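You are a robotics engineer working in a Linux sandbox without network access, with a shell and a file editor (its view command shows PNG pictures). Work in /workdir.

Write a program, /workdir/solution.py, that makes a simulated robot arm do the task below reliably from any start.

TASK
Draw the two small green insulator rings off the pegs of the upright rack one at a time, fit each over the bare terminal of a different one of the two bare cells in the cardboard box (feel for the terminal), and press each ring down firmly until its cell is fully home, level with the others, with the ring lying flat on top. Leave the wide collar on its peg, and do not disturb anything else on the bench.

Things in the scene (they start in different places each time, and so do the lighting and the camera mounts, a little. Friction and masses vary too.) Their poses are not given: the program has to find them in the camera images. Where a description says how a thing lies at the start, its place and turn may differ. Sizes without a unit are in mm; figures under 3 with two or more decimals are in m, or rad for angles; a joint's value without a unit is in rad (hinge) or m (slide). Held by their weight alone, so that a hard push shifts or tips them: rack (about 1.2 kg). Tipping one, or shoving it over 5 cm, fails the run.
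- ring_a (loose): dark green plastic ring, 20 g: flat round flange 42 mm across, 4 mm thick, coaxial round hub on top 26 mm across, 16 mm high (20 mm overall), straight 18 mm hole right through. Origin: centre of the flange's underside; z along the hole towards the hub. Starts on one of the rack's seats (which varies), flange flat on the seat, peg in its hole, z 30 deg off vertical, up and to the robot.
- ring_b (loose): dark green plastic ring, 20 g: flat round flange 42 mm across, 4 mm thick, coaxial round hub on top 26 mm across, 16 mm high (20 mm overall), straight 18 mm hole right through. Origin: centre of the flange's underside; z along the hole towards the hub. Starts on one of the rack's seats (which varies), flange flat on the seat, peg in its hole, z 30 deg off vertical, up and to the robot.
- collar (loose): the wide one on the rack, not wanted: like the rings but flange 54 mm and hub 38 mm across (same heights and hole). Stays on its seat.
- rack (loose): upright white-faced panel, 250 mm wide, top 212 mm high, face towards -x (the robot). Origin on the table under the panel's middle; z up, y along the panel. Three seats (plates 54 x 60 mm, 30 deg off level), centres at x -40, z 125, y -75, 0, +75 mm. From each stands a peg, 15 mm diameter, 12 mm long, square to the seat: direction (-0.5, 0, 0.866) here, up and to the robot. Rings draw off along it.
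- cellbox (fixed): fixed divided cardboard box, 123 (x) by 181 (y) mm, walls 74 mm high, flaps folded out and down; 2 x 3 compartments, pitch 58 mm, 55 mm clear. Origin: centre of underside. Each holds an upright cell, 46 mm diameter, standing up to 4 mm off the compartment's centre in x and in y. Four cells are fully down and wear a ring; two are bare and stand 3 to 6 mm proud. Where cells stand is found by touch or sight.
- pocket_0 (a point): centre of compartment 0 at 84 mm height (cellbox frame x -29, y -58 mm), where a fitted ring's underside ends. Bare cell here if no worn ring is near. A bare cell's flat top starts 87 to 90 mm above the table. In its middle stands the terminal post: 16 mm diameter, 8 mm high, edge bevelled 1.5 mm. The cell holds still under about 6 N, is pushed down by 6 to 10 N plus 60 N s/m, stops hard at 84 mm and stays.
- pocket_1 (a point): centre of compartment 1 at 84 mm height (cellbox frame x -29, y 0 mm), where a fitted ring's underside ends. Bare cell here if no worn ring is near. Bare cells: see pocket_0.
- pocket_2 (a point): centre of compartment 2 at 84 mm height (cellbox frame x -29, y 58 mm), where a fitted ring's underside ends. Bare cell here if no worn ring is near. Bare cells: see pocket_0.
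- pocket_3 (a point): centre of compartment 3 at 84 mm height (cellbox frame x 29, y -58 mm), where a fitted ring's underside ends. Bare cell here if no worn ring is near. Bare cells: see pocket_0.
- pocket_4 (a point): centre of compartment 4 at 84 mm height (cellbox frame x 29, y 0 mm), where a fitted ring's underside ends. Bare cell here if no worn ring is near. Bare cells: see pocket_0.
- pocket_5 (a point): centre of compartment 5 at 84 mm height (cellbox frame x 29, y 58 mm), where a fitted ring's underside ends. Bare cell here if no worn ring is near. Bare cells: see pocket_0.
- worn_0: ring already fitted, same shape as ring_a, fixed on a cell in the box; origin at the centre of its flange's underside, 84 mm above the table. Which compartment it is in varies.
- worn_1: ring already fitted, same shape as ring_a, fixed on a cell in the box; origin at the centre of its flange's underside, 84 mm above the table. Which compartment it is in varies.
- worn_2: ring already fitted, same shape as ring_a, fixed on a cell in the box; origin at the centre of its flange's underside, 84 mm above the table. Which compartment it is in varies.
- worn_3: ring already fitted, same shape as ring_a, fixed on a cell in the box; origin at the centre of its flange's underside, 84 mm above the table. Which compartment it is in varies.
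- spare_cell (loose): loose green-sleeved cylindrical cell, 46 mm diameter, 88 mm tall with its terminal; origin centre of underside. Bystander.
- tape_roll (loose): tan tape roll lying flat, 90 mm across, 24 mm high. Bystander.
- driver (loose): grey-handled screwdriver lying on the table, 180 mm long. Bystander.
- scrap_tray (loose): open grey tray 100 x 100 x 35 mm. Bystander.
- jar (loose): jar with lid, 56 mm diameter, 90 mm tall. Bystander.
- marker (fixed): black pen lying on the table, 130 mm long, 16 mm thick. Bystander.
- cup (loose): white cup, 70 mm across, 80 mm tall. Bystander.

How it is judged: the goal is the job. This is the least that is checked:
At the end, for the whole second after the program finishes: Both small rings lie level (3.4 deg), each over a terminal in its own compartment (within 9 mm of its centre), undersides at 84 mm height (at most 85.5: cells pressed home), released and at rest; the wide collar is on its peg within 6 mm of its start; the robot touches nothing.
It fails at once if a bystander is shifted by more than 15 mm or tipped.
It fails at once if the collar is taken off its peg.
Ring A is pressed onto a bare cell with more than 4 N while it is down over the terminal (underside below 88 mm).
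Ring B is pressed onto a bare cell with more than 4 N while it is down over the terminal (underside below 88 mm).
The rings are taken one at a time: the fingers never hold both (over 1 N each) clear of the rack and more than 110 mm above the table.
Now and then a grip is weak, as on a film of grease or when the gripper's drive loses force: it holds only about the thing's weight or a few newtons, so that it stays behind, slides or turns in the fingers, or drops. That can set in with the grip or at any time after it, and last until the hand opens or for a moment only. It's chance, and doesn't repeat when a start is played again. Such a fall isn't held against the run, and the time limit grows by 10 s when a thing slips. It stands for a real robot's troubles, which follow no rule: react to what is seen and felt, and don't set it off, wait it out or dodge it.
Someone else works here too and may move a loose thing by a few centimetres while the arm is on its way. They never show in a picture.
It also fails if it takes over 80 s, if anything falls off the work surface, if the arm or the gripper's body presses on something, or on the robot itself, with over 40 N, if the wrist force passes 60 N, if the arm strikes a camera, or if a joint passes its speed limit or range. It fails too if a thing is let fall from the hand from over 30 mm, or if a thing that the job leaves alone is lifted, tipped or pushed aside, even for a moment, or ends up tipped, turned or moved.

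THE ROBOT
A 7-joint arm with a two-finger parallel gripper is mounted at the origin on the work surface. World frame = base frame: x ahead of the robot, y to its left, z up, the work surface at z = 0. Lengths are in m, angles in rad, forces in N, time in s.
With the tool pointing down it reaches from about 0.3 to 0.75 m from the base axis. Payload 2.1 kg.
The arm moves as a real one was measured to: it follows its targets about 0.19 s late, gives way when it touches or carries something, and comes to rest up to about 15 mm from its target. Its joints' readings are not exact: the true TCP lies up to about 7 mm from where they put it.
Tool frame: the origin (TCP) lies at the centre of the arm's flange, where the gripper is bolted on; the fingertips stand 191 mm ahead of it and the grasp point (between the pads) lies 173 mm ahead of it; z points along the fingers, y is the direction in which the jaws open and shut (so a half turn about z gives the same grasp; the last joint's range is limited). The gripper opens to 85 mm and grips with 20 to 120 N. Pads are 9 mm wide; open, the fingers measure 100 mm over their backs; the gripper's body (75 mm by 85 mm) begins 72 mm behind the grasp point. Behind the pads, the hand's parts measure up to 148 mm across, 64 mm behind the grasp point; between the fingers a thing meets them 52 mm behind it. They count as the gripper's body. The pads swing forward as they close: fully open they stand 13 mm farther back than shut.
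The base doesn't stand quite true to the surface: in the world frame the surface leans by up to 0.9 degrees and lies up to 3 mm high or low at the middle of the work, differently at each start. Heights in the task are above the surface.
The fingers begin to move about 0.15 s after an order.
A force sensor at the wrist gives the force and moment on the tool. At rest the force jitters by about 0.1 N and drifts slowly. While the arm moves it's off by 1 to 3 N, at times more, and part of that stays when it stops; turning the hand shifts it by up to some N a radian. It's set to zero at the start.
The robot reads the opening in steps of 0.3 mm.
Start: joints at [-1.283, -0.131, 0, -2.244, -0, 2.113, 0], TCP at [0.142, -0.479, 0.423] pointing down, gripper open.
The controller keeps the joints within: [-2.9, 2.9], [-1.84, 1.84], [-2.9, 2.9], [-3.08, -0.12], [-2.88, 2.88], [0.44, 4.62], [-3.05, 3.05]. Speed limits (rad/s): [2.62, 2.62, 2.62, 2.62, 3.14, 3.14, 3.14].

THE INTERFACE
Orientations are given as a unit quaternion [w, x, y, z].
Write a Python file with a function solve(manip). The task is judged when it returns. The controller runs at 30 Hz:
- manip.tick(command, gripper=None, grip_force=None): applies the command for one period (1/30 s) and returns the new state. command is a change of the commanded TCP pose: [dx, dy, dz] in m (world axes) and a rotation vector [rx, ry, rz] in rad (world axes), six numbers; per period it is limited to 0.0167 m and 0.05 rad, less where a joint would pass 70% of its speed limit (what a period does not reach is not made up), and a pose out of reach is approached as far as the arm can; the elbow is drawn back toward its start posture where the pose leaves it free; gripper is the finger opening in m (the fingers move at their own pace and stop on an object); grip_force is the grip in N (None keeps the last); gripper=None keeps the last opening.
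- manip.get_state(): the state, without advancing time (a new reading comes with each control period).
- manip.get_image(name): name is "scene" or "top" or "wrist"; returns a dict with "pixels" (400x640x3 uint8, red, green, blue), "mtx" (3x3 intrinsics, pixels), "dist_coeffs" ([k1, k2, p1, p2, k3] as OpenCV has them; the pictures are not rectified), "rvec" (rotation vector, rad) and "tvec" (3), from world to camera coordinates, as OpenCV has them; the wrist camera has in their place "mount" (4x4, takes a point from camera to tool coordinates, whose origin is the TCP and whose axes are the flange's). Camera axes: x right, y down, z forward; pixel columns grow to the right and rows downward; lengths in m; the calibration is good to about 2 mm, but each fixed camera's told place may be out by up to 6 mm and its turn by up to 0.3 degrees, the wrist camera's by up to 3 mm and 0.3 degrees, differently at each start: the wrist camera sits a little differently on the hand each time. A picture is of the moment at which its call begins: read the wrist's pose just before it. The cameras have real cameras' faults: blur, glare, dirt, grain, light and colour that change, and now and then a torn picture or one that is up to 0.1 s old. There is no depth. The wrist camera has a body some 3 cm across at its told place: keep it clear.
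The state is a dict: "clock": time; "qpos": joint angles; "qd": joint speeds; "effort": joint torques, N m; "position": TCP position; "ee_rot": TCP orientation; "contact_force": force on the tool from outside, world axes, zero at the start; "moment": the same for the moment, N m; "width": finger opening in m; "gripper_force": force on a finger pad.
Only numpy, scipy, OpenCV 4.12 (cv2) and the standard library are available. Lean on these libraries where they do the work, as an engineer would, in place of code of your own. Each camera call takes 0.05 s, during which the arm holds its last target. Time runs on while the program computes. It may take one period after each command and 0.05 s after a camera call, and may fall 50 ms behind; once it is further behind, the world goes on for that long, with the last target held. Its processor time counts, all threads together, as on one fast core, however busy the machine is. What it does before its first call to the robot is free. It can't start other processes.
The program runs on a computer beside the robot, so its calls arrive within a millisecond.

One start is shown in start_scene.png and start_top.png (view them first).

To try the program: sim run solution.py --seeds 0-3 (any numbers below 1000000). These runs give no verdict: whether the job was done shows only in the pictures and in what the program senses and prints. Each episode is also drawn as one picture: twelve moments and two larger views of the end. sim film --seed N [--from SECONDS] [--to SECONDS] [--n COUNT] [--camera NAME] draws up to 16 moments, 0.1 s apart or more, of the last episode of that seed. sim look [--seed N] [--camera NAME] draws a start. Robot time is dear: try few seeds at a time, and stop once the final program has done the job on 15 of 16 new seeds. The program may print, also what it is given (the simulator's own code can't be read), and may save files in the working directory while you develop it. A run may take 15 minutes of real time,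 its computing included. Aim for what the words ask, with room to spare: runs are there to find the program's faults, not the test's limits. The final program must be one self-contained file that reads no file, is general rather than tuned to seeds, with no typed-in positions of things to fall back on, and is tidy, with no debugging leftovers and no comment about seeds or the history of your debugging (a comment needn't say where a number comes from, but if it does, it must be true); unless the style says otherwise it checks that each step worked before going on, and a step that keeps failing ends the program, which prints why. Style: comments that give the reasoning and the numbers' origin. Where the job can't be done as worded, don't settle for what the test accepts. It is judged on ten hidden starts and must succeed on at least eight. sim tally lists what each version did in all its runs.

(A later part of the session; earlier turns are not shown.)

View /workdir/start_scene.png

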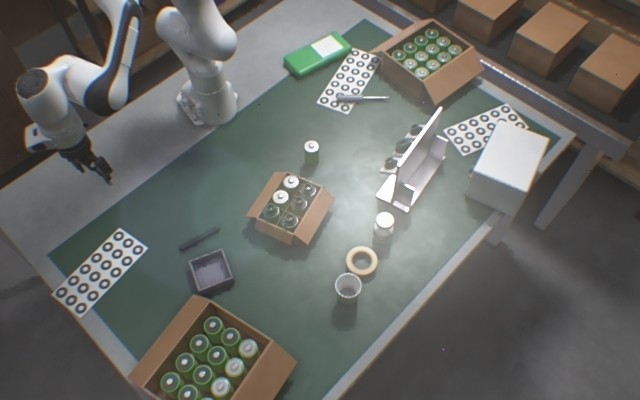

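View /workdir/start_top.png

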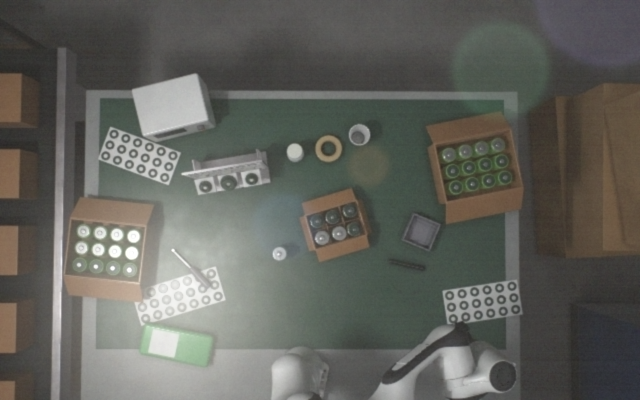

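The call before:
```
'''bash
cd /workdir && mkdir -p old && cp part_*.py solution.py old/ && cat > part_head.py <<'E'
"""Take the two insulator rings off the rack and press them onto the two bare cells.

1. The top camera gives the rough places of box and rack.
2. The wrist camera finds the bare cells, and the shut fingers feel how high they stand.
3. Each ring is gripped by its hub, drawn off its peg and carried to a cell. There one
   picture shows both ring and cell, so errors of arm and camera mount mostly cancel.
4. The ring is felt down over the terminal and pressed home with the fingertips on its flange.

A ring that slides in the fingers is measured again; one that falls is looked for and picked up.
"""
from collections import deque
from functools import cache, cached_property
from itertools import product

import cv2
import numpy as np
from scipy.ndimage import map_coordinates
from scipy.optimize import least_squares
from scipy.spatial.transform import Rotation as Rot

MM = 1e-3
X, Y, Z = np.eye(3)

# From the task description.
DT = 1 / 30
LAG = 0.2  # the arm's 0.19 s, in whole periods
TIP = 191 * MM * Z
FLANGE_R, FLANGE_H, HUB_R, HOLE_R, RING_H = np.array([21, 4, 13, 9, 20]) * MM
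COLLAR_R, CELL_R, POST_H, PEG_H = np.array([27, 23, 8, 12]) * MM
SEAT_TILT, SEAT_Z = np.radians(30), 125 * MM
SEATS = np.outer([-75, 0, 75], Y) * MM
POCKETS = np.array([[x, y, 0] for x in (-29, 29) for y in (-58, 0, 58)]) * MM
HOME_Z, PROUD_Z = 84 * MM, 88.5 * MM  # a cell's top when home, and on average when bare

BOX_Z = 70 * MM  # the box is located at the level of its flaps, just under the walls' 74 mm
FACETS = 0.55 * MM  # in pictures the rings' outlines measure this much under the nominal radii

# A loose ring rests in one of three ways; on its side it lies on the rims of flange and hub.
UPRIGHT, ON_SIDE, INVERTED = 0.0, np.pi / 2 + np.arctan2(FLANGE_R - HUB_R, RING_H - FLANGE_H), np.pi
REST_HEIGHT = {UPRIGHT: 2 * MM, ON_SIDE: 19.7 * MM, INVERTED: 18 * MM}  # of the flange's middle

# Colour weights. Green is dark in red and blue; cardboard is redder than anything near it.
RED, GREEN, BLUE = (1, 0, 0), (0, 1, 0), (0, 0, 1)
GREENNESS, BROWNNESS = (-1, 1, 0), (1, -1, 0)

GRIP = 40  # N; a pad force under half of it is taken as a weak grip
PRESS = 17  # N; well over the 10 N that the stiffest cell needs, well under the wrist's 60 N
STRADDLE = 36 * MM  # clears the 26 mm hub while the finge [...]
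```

        """Whether the straight way to a pose keeps the joints in range and joint 6 short of
        pi. There the axes of joints 5 and 7 are parallel, and a sideways lean spins them both."""
        q, motion = self.state["qpos"], np.r_[p - self.p, (R * self.R.inv()).as_rotvec()] / 12
        for k in range(12):
            J, = jacobians(q, self.p + k * motion[:3])
            q = q + np.linalg.pinv(J) @ motion
            if np.any(q < JOINT_LOW) or np.any(q > JOINT_HIGH) or q[5] > 2.95:
                return False
        return True

    def settle(self, within, seconds):
        """Wait up to `seconds` to be at rest `within` that distance of the goal; longer if 10 mm off."""
        self.wait(LAG)
        for waited in np.arange(DT, 2, DT):
            last = self.p
            self.wait(DT)
            off, moved = np.linalg.norm(self.p - self.goal_p), np.linalg.norm(self.p - last)
            if (off < within and moved < within / 6) or (waited >= seconds and off < 10 * MM):
                return
        raise GaveUp("the arm does not get to where it is sent")

    def stop_along(self, axis):
        """Drop whatever part of the motion along `axis` is still outstanding."""
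        def here(p):
            return p + axis * ((self.p - p) @ axis)
        self.goal_p = here(self.goal_p)
        self.trail = deque([(here(p), R) for p, R in self.trail], 7)

    def feel(self, p, axis, doubt, speed=0.018, force=2.5, creep=None):
        """Advance along `axis` to `doubt` beyond point p, or until something is felt; True if
        it was. Within `doubt` of p the speed drops to `creep`, if that is given."""
        while (depth := (self.goal_p - p) @ axis) < doubt + LAG * speed:
            speed = creep if creep and depth > -doubt else speed
            sideways = limited(across(p - self.goal_p, axis), 0.5 * MM)
            self.step(self.goal_p + axis * speed * DT + sideways, self.goal_R)
            if self.force @ axis < -force:
                self.stop_along(axis)
                return True
        return False

    def lean(self, axis, force, seconds):
        """Push along `axis` with a force that builds up gently, giving way to side forces
        over 0.7 N. Returns how far the tip advanced in the last 0.3 s."""
        push, depths = max(1.0, -self.force @ axis), []
        for _ in range(round(seconds / DT)):
            push = np.clip(push + np.clip(5 * (force + self.force @ axis), -40, 20) * DT, 0.1, force + 6)
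            side = across(self.force, axis)
            self.step(self.goal_p + limited(0.002 * (side - limited(side, 0.7)), 0.005) * DT, self.goal_R, push * axis)
            depths.append(self.p @ axis)
        self.stop_along(axis)
        return depths[-1] - depths[-9:][0]

    def open(self, width):
        self.opening, self.holding = width, False
        self.wait(0.2 + abs(width - self.state["width"]) / FINGER_SPEED)

    def close(self, width):
        """Close on something `width` across that is resting on its support. A grip that
        is felt to be weak is opened and made again. True if the thing is held."""
        before = self.opening
        for _ in range(4):
            # The last millimetres go slowly, or the pads' forward swing would knock the support.
            self.opening = width + 4 * MM
            self.wait((before - self.opening) / FINGER_SPEED)
            for gap in width + np.arange(3, -5, -1) * MM:
                self.opening = gap
                self.wait(DT)
            self.opening = 0.0
            self.wait(0.35)
            # The pads give: the opening reads 2 mm under the hub's size and 5 mm under the flange's.
            if not width - 8 * MM < self.state["width"] < width + 3 * MM:
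                break
            if self.firm:
                self.holding = True
                return True
            self.report("weak grip, gripping again")
            self.open(before)
        self.open(before)
        return False


E
cat > part_vis.py <<'E'
# ------------------------------------------------------------------------------- vision

class View:
    """A picture with the camera's pose; `shift` corrects the wrist camera's told place."""

    def __init__(self, shot, state=None, shift=None):
        self.K, self.dist = shot["mtx"], shot["dist_coeffs"]
        self.img = cv2.GaussianBlur(shot["pixels"].astype(np.float32), (0, 0), 0.8)
        if state is None:
            self.R = cv2.Rodrigues(shot["rvec"])[0].T
            self.eye = -self.R @ shot["tvec"]
        else:
            self.tool = Rot.from_quat(state["ee_rot"], scalar_first=True).as_matrix()
            self.tip = state["position"] + self.tool @ TIP
            self.R = self.tool @ shot["mount"][:3, :3]
            self.eye = state["position"] + self.tool @ (shot["mount"][:3, 3] + shift)

    def project(self, P):
        # Written out because cv2.projectPoints also builds a Jacobian, which is slow on dense grids.
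        Q = (P - self.eye) @ self.R
        x, y = np.moveaxis(Q[..., :2] / np.maximum(Q[..., 2:], 0.02), -1, 0)
        k1, k2, p1, p2, k3 = self.dist
        r2 = np.minimum(x * x + y * y, 1.5)
        radial = 1 + r2 * (k1 + r2 * (k2 + r2 * k3))
        u = x * radial + 2 * p1 * x * y + p2 * (r2 + 2 * x * x)
        v = y * radial + 2 * p2 * x * y + p1 * (r2 + 2 * y * y)
        return np.stack([u, v], -1) * np.diag(self.K)[:2] + self.K[:2, 2]

    def on_level(self, p, z):
        """The point at height z that is seen in the same place as p."""
        return self.eye + (p - self.eye) * (z - self.eye[2]) / (p - self.eye)[2]

    def sample(self, uv):
        return cv2.remap(self.img, uv.astype(np.float32), None, cv2.INTER_LINEAR, borderMode=cv2.BORDER_REPLICATE)

    def colour(self, P):
        return np.median(self.sample(self.project(P)[None])[0], 0)

    def tone(self, places, P, weights):
        """Weighted log colour at the points P around each of `places`; NaN outside the picture."""
        u, v = np.moveaxis(self.project(places[:, None] + P), -1, 0)
        tones = cv2.GaussianBlur(np.log(self.img + 8) @ np.asarray(weights, np.float32), (0, 0), 1.2)
        return map_coordinates(tones, [v, u], order=1, cval=np.nan)

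    def edges(self, P, T, reach, weights):
        """For outline points P with tangents T (anticlockwise), the strongest step within
        `reach` pixels at which the weighted colour is higher inside; without weights, any
        change of colour. Gives the steps' places, the outline's normals and which points found one."""
        uv = self.project(P)
        t = self.project(P + 1e-4 * T) - uv
        t /= np.linalg.norm(t, axis=1, keepdims=True) + 1e-12
        n = np.c_[-t[:, 1], t[:, 0]]
        s = np.arange(-reach - 1, reach + 1.01, 0.5)
        profile = np.mean([self.sample((uv + k * t)[:, None] + s[:, None] * n[:, None]) for k in (-1.5, 0, 1.5)], 0)
        drop, s = profile[:, :-2] - profile[:, 2:], s[1:-1]
        drop = np.linalg.norm(drop, axis=-1) / np.sqrt(3) if weights is None else drop @ np.asarray(weights, float)
        i = np.argmax((drop * np.exp(-0.5 * (s / reach) ** 2))[:, 1:-1], 1) + 1
        # A parabola through the peak and its neighbours places the step between samples.
        a, b, c = (drop[np.arange(len(P)), i + k] for k in (-1, 0, 1))
        at = s[i] + 0.5 * np.clip(0.5 * (a - c) / np.minimum(a - 2 * b + c, -1e-6), -1, 1)
        inside = np.all((uv > 3) & (uv < np.array(self.img.shape[1::-1]) - 4), 1)
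        found = inside & (b >= a) & (b >= c) & (b > max(0.7, 0.15 * np.percentile(b, 75)))
        return uv + at[:, None] * n, n, found

    def fit(self, outline, x, spread, weights, reaches):
        """Adjust parameters x, expected within `spread`, until outline(x) lies on edges.
        Gives them with the share of outline points that are within 0.8 px of an edge."""
        x0 = x = np.asarray(x, float)
        for reach in reaches:
            uv, n, found = self.edges(*outline(x), reach, weights)

            def gaps(x):
                return ((self.project(outline(x)[0]) - uv) * n).sum(1)

            def misfit(x):
                # Cauchy loss on the edges only, so that the prior keeps its full pull.
                d = gaps(x)[found] / (reach / 5)
                return np.r_[np.sign(d) * np.sqrt(np.log1p(d * d)), (x - x0) / spread]
            x = least_squares(misfit, x, x_scale=spread, max_nfev=12).x
        return x, np.mean(found & (abs(gaps(x)) < 0.8))

    def match(self, centre, span, half, step, yaws, weights, paint):
        """Best (score, place, yaw), within `span` of `centre`, of a painted template in the
        picture as projected onto the level plane there. Log colours make it blind to exposure."""
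        n, m = int(half / step), int((span + half) / step)
        g = np.arange(-m, m + 1) * step
        plane = grid(g, g, [0.0]).reshape(len(g), len(g), 3)
        seen = np.log(self.sample(self.project(plane + centre)) + 8) @ np.asarray(weights, np.float32)
        seen -= seen.mean()
        results = []
        for yaw in yaws:
            R = Rot.from_euler("z", yaw).as_matrix()
            T = paint(plane[m - n:m + n + 1, m - n:m + n + 1] @ R, (self.eye - centre) @ R)
            mask = np.isfinite(T)
            T = np.where(mask, T - T[mask].mean(), 0).astype(np.float32)
            s1, s2 = (cv2.matchTemplate(f, mask.astype(np.float32), cv2.TM_CCORR) for f in (seen, seen * seen))
            # The added floor keeps flat, noisy patches from scoring well.
            contrast = np.sqrt(np.maximum(s2 - s1 * s1 / mask.sum(), 0) + mask.sum() * 0.03 ** 2)
            score = cv2.matchTemplate(seen, T / np.linalg.norm(T), cv2.TM_CCORR) / contrast
            i, j = np.unravel_index(score.argmax(), score.shape)
            results.append((float(score[i, j]), centre + plane[i + n, j + n], yaw))
        return max(results, key=lambda r: r[0])

    @cached_property
    def directions(self):
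        """Per pixel, the edge direction as a doubled-angle vector, near unit length wherever
        the edge stands out of the grain, however faint it is and whichever side is brighter."""
        gx, gy = (cv2.Sobel(self.img, -1, *d) for d in ((1, 0), (0, 1)))
        xx, xy, yy = (cv2.GaussianBlur((a * b).sum(-1), (0, 0), 0.8) for a, b in ((gx, gx), (gx, gy), (gy, gy)))
        return np.dstack([xx - yy, 2 * xy]) / (xx + yy + 3 * np.median(xx + yy) + 1)[..., None]

    def busyness(self, places):
        """Share of edge pixels around each place: near zero on the bare mat."""
        share = cv2.GaussianBlur((np.linalg.norm(self.directions, axis=-1) > 0.55).astype(np.float32), (0, 0), 10)
        return map_coordinates(share, self.project(places).T[::-1], order=1, cval=np.nan)

    def scan(self, places, P, T):
        """How well edges run along the outline (P, T) when it is put at each of `places`.
        A ring scores 0.45 to 0.85; shadows and clutter mostly stay under 0.4."""
        P = (places[:, None] + P).astype(np.float32)
        uv = self.project(P)
        t = self.project(P + (MM * T).astype(np.float32)) - uv
        seen = cv2.remap(self.directions, uv.astype(np.float32), None, cv2.INTER_LINEAR)
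        tx, ty = t[..., 0], t[..., 1]
        wanted = np.stack([ty * ty - tx * tx, -2 * tx * ty], -1) / (tx * tx + ty * ty + 1e-9)[..., None]
        # Taking out the mean, and the floor below, keep straight edges from passing for a narrow ellipse.
        wanted -= wanted.mean(1, keepdims=True)
        return np.sum(seen * wanted, (1, 2)) / np.maximum(np.sum(wanted * wanted, (1, 2)), 0.85 * len(T))


# Templates give a value for each point P in the thing's own frame; NaN stands for "anything".

def paint_box(P, eye):
    """How much cardboard shows: the flaps (sized from pictures) around six round holes."""
    x, y = abs(P[..., 0]), abs(P[..., 1])
    T = np.where((x < .125) & (y < .125), 0.0, np.nan)
    T[(x < .105) & (y < .09) | (x < .06) & (y < .11)] = 1
    T[(x < .058) & (y < .087)] = 0.5
    T[np.hypot(x - .029, np.minimum(y, abs(y - .058))) < .024] = 0
    return T


def paint_rack(P, eye, empty=()):
    """Brightness: three white seats with a dark ring on each, as seen from `eye`."""
    R = seat_frame(0).as_matrix()
    P, eye = P @ R, eye @ R
    x, y, _ = np.moveaxis(eye + (P - eye) * eye[2] / (eye[2] - P[..., 2:]), -1, 0)
    T = np.where((abs(x) < .034) & (abs(y) < .113), 0.6, np.nan)
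    for k, (_, seat_y, _) in enumerate(SEATS):
        T[(abs(x) < .027) & (abs(y - seat_y) < .030)] = 1
        T[np.hypot(x, y - seat_y) < .022] = np.nan if k in empty else 0
    return T


def paint_rack_from_above(P, eye):
    """From far above, the pale panel and foot behind the seats and the mat in front help too."""
    T = paint_rack(P, eye)
    x, y = P[..., 0], abs(P[..., 1])
    T[(x < -.04) & (x > -.06) & (y < .1)] = 0
    T[(x > .035) & (x < .07) & (y < .09)] = 1
    return T


def paint_cell(P, eye):
    """Brightness: a bare top in the dark of its compartment."""
    r = np.linalg.norm(P, axis=-1)
    return np.where(r < CELL_R, 1.0, np.where(r < CELL_R + 4 * MM, 0.0, np.nan))


def seat_frame(yaw):
    """x runs up the seat's slope and z along the peg."""
    return Rot.from_euler("ZY", [yaw, -SEAT_TILT])


def flange_outline(r, eye, arc):
    """Silhouette, dark inside, of a flange seen from `eye` (in its own frame), `arc` to either
    side of its nearest point: the lower edge where its wall faces the camera, else the upper."""
    angles = np.arctan2(eye[1], eye[0]) + np.linspace(-arc, arc, 40, endpoint=False) + arc / 40
    P, T = circle(r - FACETS, 0, angles)
    P[:, 2] = np.where(P[:, :2] @ eye[:2] > r * r, 0, FLANGE_H)
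    return P, -T


def rack_outline(eye, radii, slide):
    """Edges of the seats, and of the flanges of the given radii on them. A seat edge whose
    side face shows is left out, since either border of that face may be the stronger."""
    corners = np.array([[27, -30, 0], [27, 30, 0], [-27, 30, 0], [-27, -30, 0]]) * MM
    parts = []
    for seat, r in zip(SEATS, radii):
        for a, b in zip(seat + corners, seat + np.roll(corners, -1, 0)):
            along = (b - a) / np.linalg.norm(b - a)
            if np.cross(along, Z) @ (eye - a) < 10 * MM:
                parts.append((np.linspace(a, b, 18)[1:-1], np.tile(along, (16, 1))))
        if r:
            P, T = flange_outline(r, eye - seat, 2.0)
            parts.append((P + seat - slide * X, T))
    return joined(parts)


def fit_rack(view, p, yaw, radii):
    """Place of the middle seat, yaw, seat frame and quality of fit. Also fitted: the lean of
    the bench, and how far the rings have slid downhill in their 1.5 mm of play."""
    def frame(x):
        return (Rot.from_rotvec([x[4], x[5], 0]) * seat_frame(x[3])).as_matrix()

    def outline(x):
        F = frame(x)
        return (P + x[6] * slid) @ F.T + x[:3], T @ F.T
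    eye = seat_frame(yaw).inv().apply(view.eye - p)
    P, T = rack_outline(eye, radii, 0)
    slid = rack_outline(eye, radii, 1)[0] - P
    spread = [.01, .01, .01, .05, .008, .008, .0005]
    x, quality = view.fit(outline, np.r_[p, yaw, 0, 0, .001], spread, (.6, 0, .4), (12, 6, 2.5))
    return x[:3], x[3], frame(x), quality


def fit_cell(view, p, radius, spread, reaches=(7, 4, 2.5), angles=48):
    """Centre, radius and quality of fit of a cell's top. `spread` is the doubt in x, y, z
    and radius. Bare metal is bright in blue; sleeves and cardboard are not."""
    P, T = circle(1.0, 0, angles)
    x, quality = view.fit(lambda x: (x[3] * P + x[:3], T), np.r_[p, radius], np.maximum(spread, 1e-5), BLUE, reaches)
    return x[:3], x[3], quality


def fit_held_ring(view, level, place, start, spread, hole=False):
    """Fit the ring between the fingers. place(x) gives its underside's centre from the
    fingertips, in the tool frame turned by `level`, and its turn about the jaw axis. The outer
    silhouette fixes its place; its turn shows in the gap seen through the `hole`."""
    frame = view.tool @ level.as_matrix()
    eye = (view.eye - view.tip) @ frame * [1, -1, -1]
    near = np.arctan2(eye[1], eye[0]) + np.linspace(-1, 1, 14)
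    parts = [flange_outline(FLANGE_R, eye, 1.3), circle(HUB_R - FACETS, RING_H, near + np.pi)]
    if hole:
        sees_through = np.hypot(*eye[:2]) / eye[2] < 0.6
        parts += circle(HOLE_R, RING_H, near), circle(HOLE_R, 0 if sees_through else RING_H, near + np.pi)
    P, T = joined(parts)

    def outline(x):
        centre, turn = place(x[:-1])
        F = frame @ Rot.from_euler("YX", [turn, np.pi]).as_matrix()
        return (P * [x[-1], x[-1], 1]) @ F.T + view.tip + frame @ centre, T @ F.T
    # The last parameter lets a bright background eat into the outline by a percent or two.
    x, quality = view.fit(outline, np.r_[start, 1], np.r_[spread, 0.015], None, (6, 3.5, 2.5))
    return x[:-1], quality


def resting_poses(step):
    """Every (tip-over, heading of the hub) in which a ring can lie, headings `step` degrees apart."""
    return [(UPRIGHT, 0), (INVERTED, 0)] + [(ON_SIDE, h) for h in np.radians(np.arange(0, 360, step))]


@cache
def loose_outline(tip_over):
    """The edges of a ring that show from above, about the middle of its flange."""
    flange, hub = FLANGE_R - FACETS, HUB_R - FACETS
    if tip_over == UPRIGHT:
        parts = circle(flange, 3 * MM, 16), circle(hub, RING_H, 16), circle(HOLE_R, RING_H, 16)
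    elif tip_over == INVERTED:
        parts = circle(flange, 1 * MM, 32), circle(HOLE_R, 0, 16)
    else:
        upper_half = np.linspace(np.pi / 2, 3 * np.pi / 2, 10)
        hub_sides = grid([0], [-hub, hub], [.013, .017]), np.tile(Z, (4, 1))
        parts = circle(flange, 0, 16), circle(HOLE_R - FACETS, 0, 16), circle(flange, FLANGE_H, upper_half), hub_sides
    P, T = joined(parts)
    return P - FLANGE_H / 2 * Z, T


def match_poses(view, surface, poses):
    """For each pose, the best score and flange centre of a ring that rests so on one of the `surface` points."""
    found = []
    for tip_over, heading in poses:
        R = Rot.from_euler("ZY", [heading, tip_over])
        P, T = loose_outline(tip_over)
        places = surface + REST_HEIGHT[tip_over] * Z
        scores = view.scan(places, R.apply(P), R.apply(T))
        # From straight above, an upright ring fits the upside-down outline about as well as its own.
        found.append((scores.max() - 0.06 * (tip_over == INVERTED), places[scores.argmax()]))
    return [np.array(column) for column in zip(*found)]


def best_pose(view, surface, poses=((UPRIGHT, 0),)):
    """(Score, flange centre, tip-over, heading) of the best of match_poses."""
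    if not len(surface):
        return 0, None, None, None
    scores, places = match_poses(view, surface, poses)
    return scores.max(), places[scores.argmax()], *poses[scores.argmax()]


def agreed_pose(views, p, tip_over, on_bench):
    """best_pose near p by the evidence of all views, as glare can wash out any one of them.
    The score is the mean of the two best views; the place is taken from the last."""
    poses, levels = (resting_poses(7.5), [0]) if on_bench else ([(UPRIGHT, 0)], [-6, 0, 6])
    surface = p - REST_HEIGHT[tip_over] * Z + square(10, 2, levels)
    scores, places = zip(*(match_poses(view, surface, poses) for view in views))
    k = np.argmax(np.sum(np.maximum(scores, 0) ** 2, 0))
    surface = places[-1][k] - REST_HEIGHT[poses[k][0]] * Z + square(1)
    return np.sort(scores, 0)[-2:, k].mean(), *best_pose(views[-1], surface, [poses[k]])[1:]


E
cat > part_job.py <<'E'
# ---------------------------------------------------------------------------- clearance

@cache
def hand(opening):
    """Points on the outline of hand and wrist, from the fingertips: half sizes in x and y
    at each level (mm), then the camera's far side."""
    gap = opening / 2 / MM
    levels = [(6, gap + 8, 0), (10, gap + 17, -35), (20, gap + 32, -55), (20, 74, -82),
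              (38, 43, -90), (38, 43, -125), (45, 45, -160), (50, 50, -200), (50, 50, -250)]
    parts = [grid([-x, 0, x], np.linspace(-y, y, 5), [z]) for x, y, z in levels]
    return np.vstack(parts + [grid([-95], [0, 30], [-155, -190])]) * MM


def block(origin, yaw, low, high):
    """An obstacle between two corners, given in millimetres."""
    return origin, Rot.from_euler("z", yaw).as_matrix(), np.multiply(low, MM), np.multiply(high, MM)


def distance(P, blocks):
    local = [((P - origin) @ R, low, high) for origin, R, low, high in blocks]
    return np.min([np.linalg.norm(Q - np.clip(Q, low, high), axis=-1) for Q, low, high in local], 0)


def clearance(points, R, blocks, opening=STRADDLE):
    """Least distance of the hand from the blocks, for each fingertip position."""
    return distance(np.reshape(points, (-1, 1, 3)) + hand(opening) @ np.swapaxes(R.as_matrix(), -1, -2), blocks).min(-1)


def room_to_reach(p, R, blocks, opening):
    """Least clearance while the hand comes in to p along its own axis."""
    return clearance(p - np.outer(np.linspace(0, .16, 9), R.apply(Z)), R, blocks, opening).min()


def backed_off(p, R, by, height=0.15):
    """The point back along the hand's axis, at least `by` from p and at least `height` up."""
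    axis = R.apply(Z)
    return p - axis * max(by, (height - p[2]) / -axis[2])


# ---------------------------------------------------------------------------------- job

class Job:
    def __init__(self, manip):
        self.manip = manip
        self.arm = Arm(manip)
        # Correction to the wrist camera's place. x and y are measured over the box. z cannot
        # be told from bloom there, so it is the mean by which touch and sight were found to differ.
        self.shift = 2 * MM * Z
        self.radii = None  # of the flange on each seat, 0 once the seat is empty
        self.lost_at = None  # where to look for a ring that fell
        self.tilt = 0.0  # of the hand when the ring in it is level
        self.standing = []  # blocks for the loose cells seen on the bench

    def run(self):
        self.retry(self.survey_bench)
        self.retry(self.survey_box)
        self.retry(self.survey_rack)
        while self.bare:
            self.retry(self.fit_one, 6)

    def retry(self, step, tries=3):
        for _ in range(tries):
            try:
                return step()
            except Failed as error:
                self.arm.report(error)
        raise GaveUp(f"{step.__name__} failed {tries} times")

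    def fit_one(self):
        try:
            if self.lost_at is not None:
                self.recover()
            elif not self.arm.holding:
                self.draw_off()
            self.place()
        except Dropped:
            self.back_away()
            raise

    def look(self):
        state = self.manip.get_state()
        return View(self.manip.get_image("wrist"), state, self.shift)

    def rack_blocks(self):
        """The panel, and the seats with what is on them."""
        return [block(self.rack_p, self.rack_yaw, (32, -125, -200), (50, 125, 87)),
                block(self.rack_p, self.rack_yaw, (-27, -105, -25), (40, 105, 25))]

    def box_blocks(self):
        """The cells with their rings, and the flaps."""
        return [block(self.box_p, self.box_yaw, (-62, -91, -200), (62, 91, 34)),
                block(self.box_p, self.box_yaw, (-108, -91, -200), (108, 91, -10)),
                block(self.box_p, self.box_yaw, (-62, -112, -200), (62, 112, -10))]

    def travel(self, p, R, settle=0.6):
        """Go to a pose along the lowest arch that stays 30 mm clear of the rack. A ring is
        also carried well in front of it, so that one that falls does not strike the seats."""
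        u = np.linspace(0, 1, 25)
        length = np.linalg.norm(p - self.arm.goal_p)
        back = -min(0.2 * length, 0.06) * self.arm.holding * pointing(self.rack_yaw).apply(X)
        for rise in np.arange(0, 0.2, 0.02):
            arch = (rise + 0.06 * length) * Z + back
            room = clearance(*self.arm.path(p, R, u, arch), self.rack_blocks())
            if room.min() >= min(0.03, room[0] - 2 * MM, room[-1] - 2 * MM):
                break
        self.arm.move(p, R, arch)
        self.arm.settle(2 * MM, settle)

    def upright_at(self, p):
        """Hand orientation for working at a cell: square to the box, unless the rack is too near."""
        turns = [pointing(self.box_yaw + turn, self.tilt) for turn in np.radians([0, -30, 30, -60, 60, -90])]
        return max(turns, key=lambda R: min(0.02, clearance([p, p + .04 * Z], R, self.rack_blocks()).min()))

    # ---- finding things

    def survey_bench(self):
        """Look for box and rack anywhere in reach ahead of the robot."""
        top = View(self.manip.get_image("top"))
        area = .4, .16, .004, np.radians(np.arange(-45, 46, 3))
        box, self.box_p, self.box_yaw = top.match(.55 * X + BOX_Z * Z, *area, BROWNNESS, paint_box)
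        rack, self.rack_p, self.rack_yaw = top.match(.55 * X + SEAT_Z * Z, *area, RED, paint_rack_from_above)
        if min(box, rack) < 0.45:
            raise Failed("the top camera does not show both box and rack")

    def survey_box(self):
        """Find the bare cells in two views between which the hand turns about its axis."""
        self.arm.opening = 0.0
        above = self.box_p + .13 * Z + pointing(self.box_yaw - .6).apply(.045 * X)
        views, discs, bareness = [], [], 0
        for turn in (-1.2, 0):
            self.travel(above, pointing(self.box_yaw + turn))
            view = self.look()
            yaws = self.box_yaw + np.radians([-4, -2, 0, 2, 4])
            _, p, yaw = view.match(self.box_p, .025, .16, .002, yaws, BROWNNESS, paint_box)
            pockets = Rot.from_euler("z", yaw).apply(POCKETS) + p + .02 * Z
            found = [view.match(c, .012, .028, .001, [0], BLUE, paint_cell) for c in pockets]
            bareness += np.array([score + np.log(view.colour(circle(.015)[0] + c)[2] + 8) for score, c, _ in found])
            views.append(view)
            discs.append(np.array([c for _, c, _ in found]))
        order = np.argsort(-bareness)
        bare, worn = order[:2], order[2:]
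        fits = [fit_cell(view, c, CELL_R, (.01, .01, .01, 0)) for c in discs[1][bare]]
        if bareness[bare].min() - bareness[worn].max() < 0.5 or min(quality for *_, quality in fits) < GOOD_FIT:
            raise Failed("could not make out two bare cells")
        self.box_p, self.box_yaw = p, yaw
        # What counts as green in this light lies between bare metal and the fitted rings.
        greens = np.nanmedian(view.tone(discs[1], circle(.016)[0], GREENNESS), 1)
        self.green = 0.7 * greens[bare].mean() + 0.3 * greens[worn].mean()
        self.tops = [self.touch_terminal(cell) for cell, *_ in fits]
        self.box_p[2] = np.mean(self.tops) - PROUD_Z + BOX_Z
        self.calibrate(views, [seen[bare] for seen in discs])
        pockets[:, 2] = self.box_p[2] - BOX_Z + HOME_Z
        self.fitted = [best_pose(view, pocket + square(9))[1] for pocket in pockets[worn]]

    def touch_terminal(self, cell):
        """Height of a bare cell's top, felt with the shut fingers. Sight is not enough:
        in bright light the top blooms and looks up to 10 mm nearer."""
        arm, terminal = self.arm, cell + POST_H * Z
        self.travel(terminal + .011 * Z, self.upright_at(cell), 0.2)
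        arm.tare()
        touched = arm.feel(terminal, -Z, 16 * MM, 0.016, 2.0)
        top = arm.p[2] - POST_H
        arm.move(arm.goal_p + .024 * Z, pace=1.3)
        if not touched or top > cell[2] + 7 * MM:
            raise Failed("did not feel the terminal where it was seen")
        return top

    def calibrate(self, views, discs):
        """Between the two views the hand only turned about its axis, so whatever the cells
        seem to have moved is due to the camera not sitting where it is said to."""
        fits = [[fit_cell(view, view.on_level(c, top), CELL_R, (.01, .01, 0, .002)) for c, top in zip(seen, self.tops)]
                for view, seen in zip(views, discs)]
        centres, radii, quality = (np.array([[fit[k] for fit in row] for row in fits]) for k in range(3))
        moved = np.average(centres[1] - centres[0], 0, quality.prod(0) ** 2 + 1e-6)
        shift = np.r_[np.linalg.solve((views[0].tool - views[1].tool)[:2, :2], moved[:2]), 0]
        if quality.min(0).max() < GOOD_FIT or np.linalg.norm(shift) > 7 * MM:
            raise Failed("the two views of the box disagree")
        self.shift = self.shift + shift
        self.bare = list(centres[1] + views[1].tool @ shift)
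        # Bloom is a number of pixels, which is fewer millimetres from close by.
        self.rim = CELL_R + 0.7 * (radii[1].mean() - CELL_R)

    def survey_rack(self):
        """Find the rack, also if it has been moved, and tell the collar by which layout fits best."""
        self.arm.opening = STRADDLE
        R = pointing(self.rack_yaw, SEAT_TILT)
        self.travel(self.rack_p + R.apply([.02, 0, -.09]), R)
        view, radii = self.look(), self.radii
        empty = [] if radii is None else np.flatnonzero(radii == 0)
        yaws = self.rack_yaw + np.radians(np.arange(-24, 25, 3))
        _, p, yaw = view.match(self.rack_p, .09, .13, .003, yaws, RED, lambda P, eye: paint_rack(P, eye, empty))
        if radii is None:
            layouts = np.where(np.eye(3), COLLAR_R, FLANGE_R)
            qualities = [fit_rack(view, p, yaw, layout)[3] for layout in layouts]
            radii = layouts[np.argmax(qualities)]
            if np.diff(np.sort(qualities))[-1] < 0.08:
                raise Failed("could not tell the collar from the rings")
        p, yaw, F, quality = fit_rack(view, p, yaw, radii)
        if quality < GOOD_FIT:
            raise Failed("could not make out the rack")
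        self.rack_p, self.rack_yaw, self.seat_R, self.radii = p, yaw, F, radii

    # ---- taking a ring

    def draw_off(self):
        arm = self.arm
        if FLANGE_R not in self.radii:
            raise GaveUp("no ring is left on the rack")
        self.seat = list(self.radii).index(FLANGE_R)
        flange = self.ring_on_seat(self.over_seat())
        F = self.seat_R
        self.grasp(flange, Rot.from_matrix(F) * pointing(0))
        self.radii[self.seat] = 0
        gripped_at, peg = arm.goal_p, F @ Z
        arm.move(gripped_at + .026 * peg, pace=0.7)
        if not arm.firm:
            # The peg is the best place for a fresh grip. The ring hung 1.5 mm downhill of the
            # peg's middle. It is let go only if the fingers got low enough to show that it is on.
            arm.feel(gripped_at + F @ [1.5 * MM, 0, 5 * MM], -peg, 0, 0.015, 2.0)
            if (arm.p - gripped_at) @ peg < PEG_H - 4 * MM:
                arm.open(STRADDLE)
                self.back_away()
                raise Failed("the grip weakened, so the ring was put back on its peg")
            arm.move(gripped_at + .026 * peg)

    def over_seat(self):
        """Hover over the seat and measure the rack afresh, since it may have been moved."""
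        self.arm.opening = STRADDLE
        for _ in range(3):
            self.travel(self.rack_p + self.seat_R @ (SEATS[self.seat] + .05 * Z), pointing(self.rack_yaw, SEAT_TILT))
            for _ in range(2):
                view = self.look()
                p, yaw, F, quality = fit_rack(view, self.rack_p, self.rack_yaw, self.radii)
                if quality > GOOD_FIT:
                    self.rack_p, self.rack_yaw, self.seat_R = p, yaw, F
                    return view
            self.arm.report("the rack is not where it was")
            self.retry(self.survey_rack)
        raise Failed("the rack does not stay put")

    def ring_on_seat(self, view):
        """Centre of the flange's upper face. A seat that is pale all over and shows no outline is empty."""
        F = self.seat_R
        seat = self.rack_p + F @ SEATS[self.seat]
        ring = view.colour(circle(.016, FLANGE_H, 24)[0] @ F.T + seat)[0]
        plate = view.colour(circle(.033, 0, np.radians([50, 130, 230, 310]))[0] @ F.T + seat)[0]
        P, T = loose_outline(UPRIGHT)
        places = (grid(range(-12, 7), range(-6, 7), [2]) * MM) @ F.T + seat
        scores = view.scan(places, P @ F.T, T @ F.T)
        if ring > 0.8 * plate and scores.max() < 0.5:
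            self.radii[self.seat], self.lost_at = 0, seat - .08 * pointing(self.rack_yaw).apply(X)
            raise Failed("the ring is no longer on its seat")
        return places[scores.argmax()] + F @ (FLANGE_H / 2 * Z)

    def grasp(self, flange, R, tilt=0.0, doubt=5 * MM):
        """Come down astride the hub until the fingertips touch the flange, then grip. The touch
        fixes how deep the ring sits in the hand. It is made at 6 mm/s: a brisker one slides the rack."""
        arm, axis = self.arm, R.apply(Z)
        arm.move(flange - (RING_H - FLANGE_H + doubt) * axis, R)
        arm.settle(1.2 * MM, 0.5)
        arm.tare()
        touched = arm.feel(flange, axis, doubt, 0.024, 1.3, creep=0.006)
        if touched and (arm.p - flange) @ axis > -doubt - 3 * MM:
            arm.move(arm.goal_p - 1.5 * MM * axis)  # room for the pads to swing forward
            arm.settle(0.7 * MM, 0.3)
            if arm.close(2 * HUB_R):
                return self.note_grip(tilt)
        arm.move(arm.goal_p - .04 * axis)
        raise Failed("no firm grip on the ring's hub")

    def note_grip(self, tilt):
        """Measure the ring in the hand while it still lies flat, as a reference for later slips."""
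        self.tilt, self.level = tilt, Rot.from_euler("y", -tilt)
        # From fingertips to underside; a tilted finger stands on its corner.
        self.sole = FLANGE_H + 3 * MM * abs(np.sin(tilt))
        self.gripped, quality = self.held_flat(self.look(), np.zeros(2))
        self.grip_doubt = (0.8 if quality > 0.55 else 2.0) * MM

    def held_flat(self, view, guess):
        return fit_held_ring(view, self.level, lambda x: (np.r_[x, self.sole], 0), guess, [.003, .002])

    def back_away(self):
        """After letting go or losing a ring. Close to its seat, that is the first place to look."""
        arm = self.arm
        arm.halt()
        if np.linalg.norm(arm.p - self.rack_p - self.seat_R @ SEATS[self.seat]) < 0.055:
            self.radii[self.seat] = FLANGE_R
        else:
            self.lost_at = arm.p
        arm.move(backed_off(arm.p, arm.R, .02))

    # ---- fitting a ring

    def place(self):
        arm = self.arm
        self.travel(self.bare[0] + .042 * Z, self.upright_at(self.bare[0]), 0.8)
        cell, view = self.sight_cell(self.bare[0])
        held, slipped = self.ring_in_hand(view)
        target = cell - held
        arm.move(target + (.021 if slipped else .014) * Z)
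        arm.settle(1 * MM, 0.4)
        arm.tare()
        self.feel_for_terminal(target, slipped)
        if not self.press(cell):
            arm.move(arm.goal_p + 1 * MM * Z)
            if arm.close(2 * HUB_R):
                self.note_grip(self.tilt)
            else:
                self.lost_at = arm.p
            arm.move(arm.goal_p + .035 * Z)
            raise Failed("the ring did not go home")
        arm.opening = STRADDLE
        arm.move(arm.goal_p + .04 * Z)
        arm.settle(3 * MM, 0.2)
        home = np.r_[cell[:2], self.bare[0][2]]
        if not any(best_pose(self.look(), home + square(7))[0] > 0.33 for _ in range(3)):
            self.lost_at = home
            raise Failed("the ring is not to be seen on its cell")
        self.fitted.append(home)
        arm.report(f"ring fitted, its cell pressed down {(self.tops[0] - home[2]) / MM:.1f} mm")
        del self.bare[0], self.tops[0]

    def sight_cell(self, cell):
        """The cell's centre from the near arc of its rim, which shows beneath the held ring.
        If that cannot be made out, the place from the survey has to do."""
        for _ in range(3):
            view = self.look()
            arc = np.arctan2(*(view.eye - cell)[1::-1]) + np.linspace(-.9, .9, 30)
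            seen, _, quality = fit_cell(view, cell, self.rim, (.003, .003, 0, 0), (8, 4, 2.5), arc)
            if quality > 0.5:
                return seen, view
        return cell, view

    def ring_in_hand(self, view):
        """From the fingertips to the centre of the ring's underside, and whether it has slipped."""
        frame = self.arm.R * self.level
        # One picture hardly tells depth. But a ring slides downwards, and on the way from the
        # rack that is half the seats' tilt off the fingers, on average.
        down = Rot.from_euler("y", -SEAT_TILT / 2)

        def place(x):
            # It turns about the pads, some 8 mm above its underside.
            return np.r_[self.gripped, self.sole] + down.apply(x[:3]) + .008 * np.sin(x[3]) * X, x[3]

        def fit(slide, turn):
            return fit_held_ring(view, self.level, place, [0, 0, slide, turn], [.0015, .001, .006, .15], True)
        flat, quality = self.held_flat(view, self.gripped)
        allowed = self.grip_doubt * (1 if self.arm.weakened else 2)
        if quality > 0.35 and abs(flat[0] - self.gripped[0]) < allowed and abs(fit(0, 0)[0][3]) < 0.17:
            return frame.apply(np.r_[flat, self.sole]), False
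        self.arm.report("the ring seems to have moved in the fingers")
        x, _ = max((fit(slide, turn) for slide in (0, .005, .01) for turn in (-.25, 0, .25)), key=lambda f: f[1])
        return frame.apply(place(x)[0]), True

    def feel_for_terminal(self, target, slipped):
        """Lower the ring until it is down over the terminal. If it stands on top instead, try
        places around, spaced by the 2.5 mm that play and bevel take up. A ring that has slipped
        or is caught sideways is left where it touches, to settle once the grip is loosened."""
        arm = self.arm
        for spot in np.vstack([np.zeros(3), circle(.0028, 0, 6)[0], circle(.0055, 0, 11)[0]]):
            if not arm.feel(target + spot, -Z, 12 * MM):
                break
            if slipped or np.linalg.norm(arm.force[:2]) > 3.5:
                return
            if arm.p[2] - target[2] > POST_H / 2:
                arm.lean(-Z, 4, 0.4)
            if arm.p[2] - target[2] < POST_H / 2:
                return
            arm.move(arm.goal_p + 4 * MM * Z)
        arm.move(arm.goal_p + .035 * Z)
        raise Failed("did not find the terminal")

    def press(self, cell):
        """Loosen the grip so that the ring can lie flat, and press on its flange, which needs no
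        friction. True if the cell went down (it stood at least 3 mm proud) and then stopped hard."""
        arm = self.arm
        arm.opening, arm.holding = 2 * HUB_R + 5 * MM, False
        arm.lean(-Z, 4, 0.6)
        if arm.p[2] - self.sole - cell[2] > POST_H / 2:
            return False
        stopped = any(arm.lean(-Z, PRESS, 1.3) < 0.2 * MM and arm.force[2] > PRESS - 3 for _ in range(3))
        height = arm.p[2] - self.sole
        sunk = height < self.tops[0] - 1.5 * MM
        # A hard stop that is too high means the ring lay on the terminal, and pushed the cell home by that.
        self.bare[0][2] = height if sunk else min(cell[2], height - POST_H)
        arm.lean(-Z, 1, 0.4)
        return stopped and sunk

    # ---- a ring that fell

    def recover(self):
        """Find the ring, stand it upright if need be, and take it by the hub."""
        arm, found = self.arm, None
        for _ in range(6):
            if not found:
                found, views = self.search(self.lost_at)
            p, tip_over, heading = found
            self.lost_at = p
            yaw, side, lean = self.plan_approach(*found)
            R = pointing(yaw, side * lean)
            arm.opening = STRADDLE if tip_over == UPRIGHT else AROUND_FLANGE
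            self.travel(backed_off(p, R, .06), R, 0)
            try:
                arm.move(p - R.apply(.06 * Z))
                arm.settle(2 * MM, 0.5)
                views.append(self.look())
                score, *found = agreed_pose(views, p, tip_over, self.on_bench(p))
                if score < 0.4:
                    raise Failed("what looked like the ring from above is not")
                if found[1] != tip_over or np.cos(found[2] - heading) < 0.9:
                    continue
                p, found = found[0], None
                if tip_over == UPRIGHT:
                    self.grasp(p + FLANGE_H / 2 * Z, R, side * lean, .009 if self.on_bench(p) else .012)
                    self.lost_at = None
                    return
                self.roll_over(p, yaw, side)
            finally:
                arm.move(backed_off(arm.goal_p, arm.goal_R, .03))
        raise Failed("could not stand the ring upright")

    def bench_z(self, P):
        """Height of the bench under P, from the box and the rack that stand on it."""
        known = np.array([self.box_p - BOX_Z * Z, self.rack_p - SEAT_Z * Z])
        weights = 1 / (apart(P[..., None, :], known) ** 2 + 1e-3)
        return weights @ known[:, 2] / weights.sum(-1)

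    def on_bench(self, p):
        return p[2] - self.bench_z(p) < .05

    def search(self, near):
        """Look down on the place where the ring was lost, then on the bench around it.
        Gives the ring's (flange centre, tip-over, heading) and the pictures taken."""
        def look_down(p):
            p = p * [1, 1, 0] + .05 * X  # the camera sits behind the fingers
            self.travel(p * np.clip(np.linalg.norm(p), .36, .72) / np.linalg.norm(p) + .26 * Z, pointing(0), 0.3)
            views.append(self.look())
            return self.spot(views[-1])
        views = []
        for place in near + np.array([[0, 0, 0], [-.15, 0, 0], [0, .2, 0], [0, -.2, 0], [.15, 0, 0]]):
            score, p, tip_over, heading = look_down(place)
            if score < 0.35:
                continue
            # A faint find needs a second angle, and one near the picture's edge a view of its surroundings.
            if score < 0.6 or apart(p, place) > 0.09:
                look_down(p + np.copysign(.07, (p - place)[1]) * Y)
                score, p, tip_over, heading = agreed_pose(views, p, tip_over, self.on_bench(p))
            if score > 0.43:
                return (p, tip_over, heading), views
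        raise Failed("could not find the ring that fell")

    def note_surroundings(self, view):
        """Note what the hand must keep clear of. The spare cell tips easily, so it is looked for."""
        bench = grid(np.arange(-.24, .08, .002), np.arange(-.3, .3, .002), [0]) + view.tip * [1, 1, 0]
        bench[:, 2] = self.bench_z(bench)
        self.around = self.rack_blocks() + self.box_blocks()
        tops = bench + .08 * Z
        tops = tops[(view.busyness(tops) > 0.05) & (distance(tops, self.around) > 0.03)]
        scores = view.scan(tops, *circle(CELL_R, 0, 24)) if len(tops) else np.zeros(1)
        if scores.max() > 0.75:
            self.standing.append(block(tops[scores.argmax()], 0, (-22, -22, -100), (22, 22, 8)))
        self.around += self.standing
        self.clutter = bench[view.busyness(bench + .01 * Z) > 0.06]

    def spot(self, view):
        """best_pose of a loose ring, on the bench or in the box, in a picture from above."""
        self.note_surroundings(view)
        band = circle(.0155, 0, 8)[0]
        places = self.clutter[apart(self.clutter, self.lost_at) < .35]
        # Other round things on the bench, printed rings included, are not green all over.
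        green = view.tone(places + .012 * Z, np.vstack([band, band / 3]), GREENNESS) > self.green
        places = places[green.mean(1) > 0.9]
        # The hole is darker than most of the ring and most of the bench around it; a mere shadow is not.
        hole, body, mat = (np.sort(view.tone(places + .018 * Z, band * k, GREEN), 1) for k in (0.25, 0.85, 2.3))
        places = places[(hole[:, 1] < body[:, 3] - 0.15) & (hole[:, 1] < mat[:, 1] - 0.1)]
        # Leave out what is hidden behind rack, box or spare cell.
        rays = places[:, None] + (view.eye - places)[:, None] * np.linspace(.03, .5, 12)[:, None]
        found = [best_pose(view, places[distance(rays, self.around).min(1) > 2 * MM], resting_poses(15))]
        if distance(self.lost_at * [1, 1, 0], self.box_blocks()) < .04:
            places = grid(range(-64, 65, 2), range(-92, 93, 2), [17, 27]) * MM
            places = Rot.from_euler("z", self.box_yaw).apply(places) + self.box_p
            places = places[np.mean(view.tone(places + FLANGE_H * Z, band, GREENNESS) > self.green, 1) > 0.8]
            # A place is ruled out if the line of sight to it passes a ring that is fitted.
            sight = (places - view.eye) / np.linalg.norm(places - view.eye, axis=1, keepdims=True)
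            misses = np.linalg.norm(np.cross(np.array(self.fitted)[:, None] - view.eye, sight), axis=-1)
            found.append(best_pose(view, places[misses.min(0) > .016]))
        return max(found, key=lambda f: f[0])

    def plan_approach(self, p, tip_over, heading):
        """(Yaw, side, lean) of the hand: the first choice with 12 mm of room, else the roomiest.
        For a ring to be rolled over, it leans so as to leave the longest swing the other way."""
        blocks = self.around
        if not self.on_bench(p):
            hubs = [np.r_[c[:2], self.box_p[2]] for c in self.fitted + self.bare if apart(c, p) > .015]
            blocks = self.rack_blocks() + [block(c, self.box_yaw, (-12, -12, 0), (12, 12, 34)) for c in hubs]
        yaws = np.radians(sorted(range(-90, 91, 15), key=abs))
        if tip_over == UPRIGHT:
            options = [(yaw, 1, lean) for lean in np.radians([0, 15, 30, -15]) for yaw in yaws]
        elif tip_over == INVERTED:
            options = [(yaw, side, lean) for lean in np.radians([40, 20, 0]) for yaw in yaws for side in (1, -1)]
        else:
            yaw = (heading + np.pi / 2) % np.pi - np.pi / 2
            options = [(yaw, -np.cos(heading - yaw), lean) for lean in np.radians([40, 25, 10, -5, -20])]
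        turns = [pointing(yaw, side * lean) for yaw, side, lean in options]
        opening = STRADDLE if tip_over == UPRIGHT else AROUND_FLANGE
        rooms = np.minimum([room_to_reach(p, R, blocks, opening) for R in turns], 12 * MM)
        for k in np.argsort(-rooms, kind="stable"):
            if rooms[k] > 3 * MM and self.arm.can_reach(p, turns[k]):
                return options[k]
        raise Failed("the ring lies where the hand cannot reach it")

    def roll_over(self, p, yaw, side):
        """Take the ring by the rim of its flange, swing the hand over to lean the other way and
        set the ring down. That turns it by up to 88 degrees, after which it topples from
        upside down onto its side, or from its side onto its flange."""
        arm, axis = self.arm, self.arm.goal_R.apply(Z)
        arm.move(p - .02 * axis)
        arm.settle(1.2 * MM, 0.4)
        arm.tare()
        blocked = arm.feel(p, axis, 5 * MM, 0.03) and (arm.p - p) @ axis < 0
        if blocked or not arm.close(2 * FLANGE_R):
            raise Failed("no firm grip on the ring's flange")
        arm.move(backed_off(arm.goal_p, arm.goal_R, .02, .045))
        spot, R = self.free_spot(p, yaw, side)
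        self.lost_at = spot
        low_way = arm.path(spot + .025 * Z, R, np.linspace(0, 1, 12), .01 * Z)
        if clearance(*low_way, self.around, AROUND_FLANGE).min() > 0.012:
            arm.move(spot + .025 * Z, R, .01 * Z, pace=1.15)
        else:
            arm.move(backed_off(arm.goal_p, arm.goal_R, .01))
            self.travel(backed_off(spot, R, .06), R, 0)
            arm.move(spot + .025 * Z)
        arm.settle(3 * MM, 0.2)
        arm.tare()
        arm.feel(spot, -Z, .012, 0.028, 2.0)
        arm.open(AROUND_FLANGE)

    def free_spot(self, p, yaw, side):
        """The nearest bare patch of bench, and a hand orientation there, with room to set
        the ring down and to take it again from the other side."""
        clutter = self.clutter[apart(self.clutter, p) > .045]
        spots = p + np.vstack([np.zeros(3)] + [circle(r, 0, 8)[0] for r in (.04, .08, .12, .17)])
        spots[:, 2] = self.bench_z(spots) + .015
        spots = [s for s in spots if np.linalg.norm(s) > .38 and apart(clutter, s).min(initial=1) > .03]
        for spot, turn in product(spots, sorted(np.radians(np.arange(-90, 91, 30)), key=lambda a: abs(a - yaw))):
            down, up = (pointing(turn, side * lean) for lean in np.radians([-48, 40]))
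            room = min(room_to_reach(spot, R, self.around, AROUND_FLANGE) for R in (down, up))
            if room > 0.015 and self.arm.can_reach(spot, down):
                return spot, down
        raise GaveUp("there is no room to turn the ring over")


def solve(manip):
    try:
        Job(manip).run()
    except GaveUp as error:
        print("giving up:", error)
E
sed -i 's/def ov(j, k): Job.over_seat = o0; j.rack_p = j.rack_p + STALE; return o0(j, k)/def ov(j): Job.over_seat = o0; j.rack_p = j.rack_p + STALE; return o0(j)/' part_log.py
sh mk.sh; wc solution.py; awk 'length>120{print FILENAME": "FNR": "length}' solution.py; python3 -c "import solution"; python3 -m pyflakes solution.py 2>&1 | head; python3 - <<'E'
# FK check of LINKS against reported TCP
import pickle,numpy as np
from solution import *
L=pickle.load(open('data/r_218241785.pkl','rb'))['log']; e=[]
for s in L[::50]:
    T=np.eye(4)
    for (a,d,sa),q in zip(LINKS,s['qpos']):
        c,n,ca=np.cos(q),np.sin(q),1-abs(sa); T=T@[[c,-n,0,a],[n*ca,c*ca,-sa,-sa*d],[n*sa,c*sa,ca,ca*d],[0,0,0,1]]
    e.append(np.linalg.norm(T[:3,3]-s['position']))
print(max(e))
E
```

```text
 1206  8286 60454 solution.py
2.600000000030687e-05
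```

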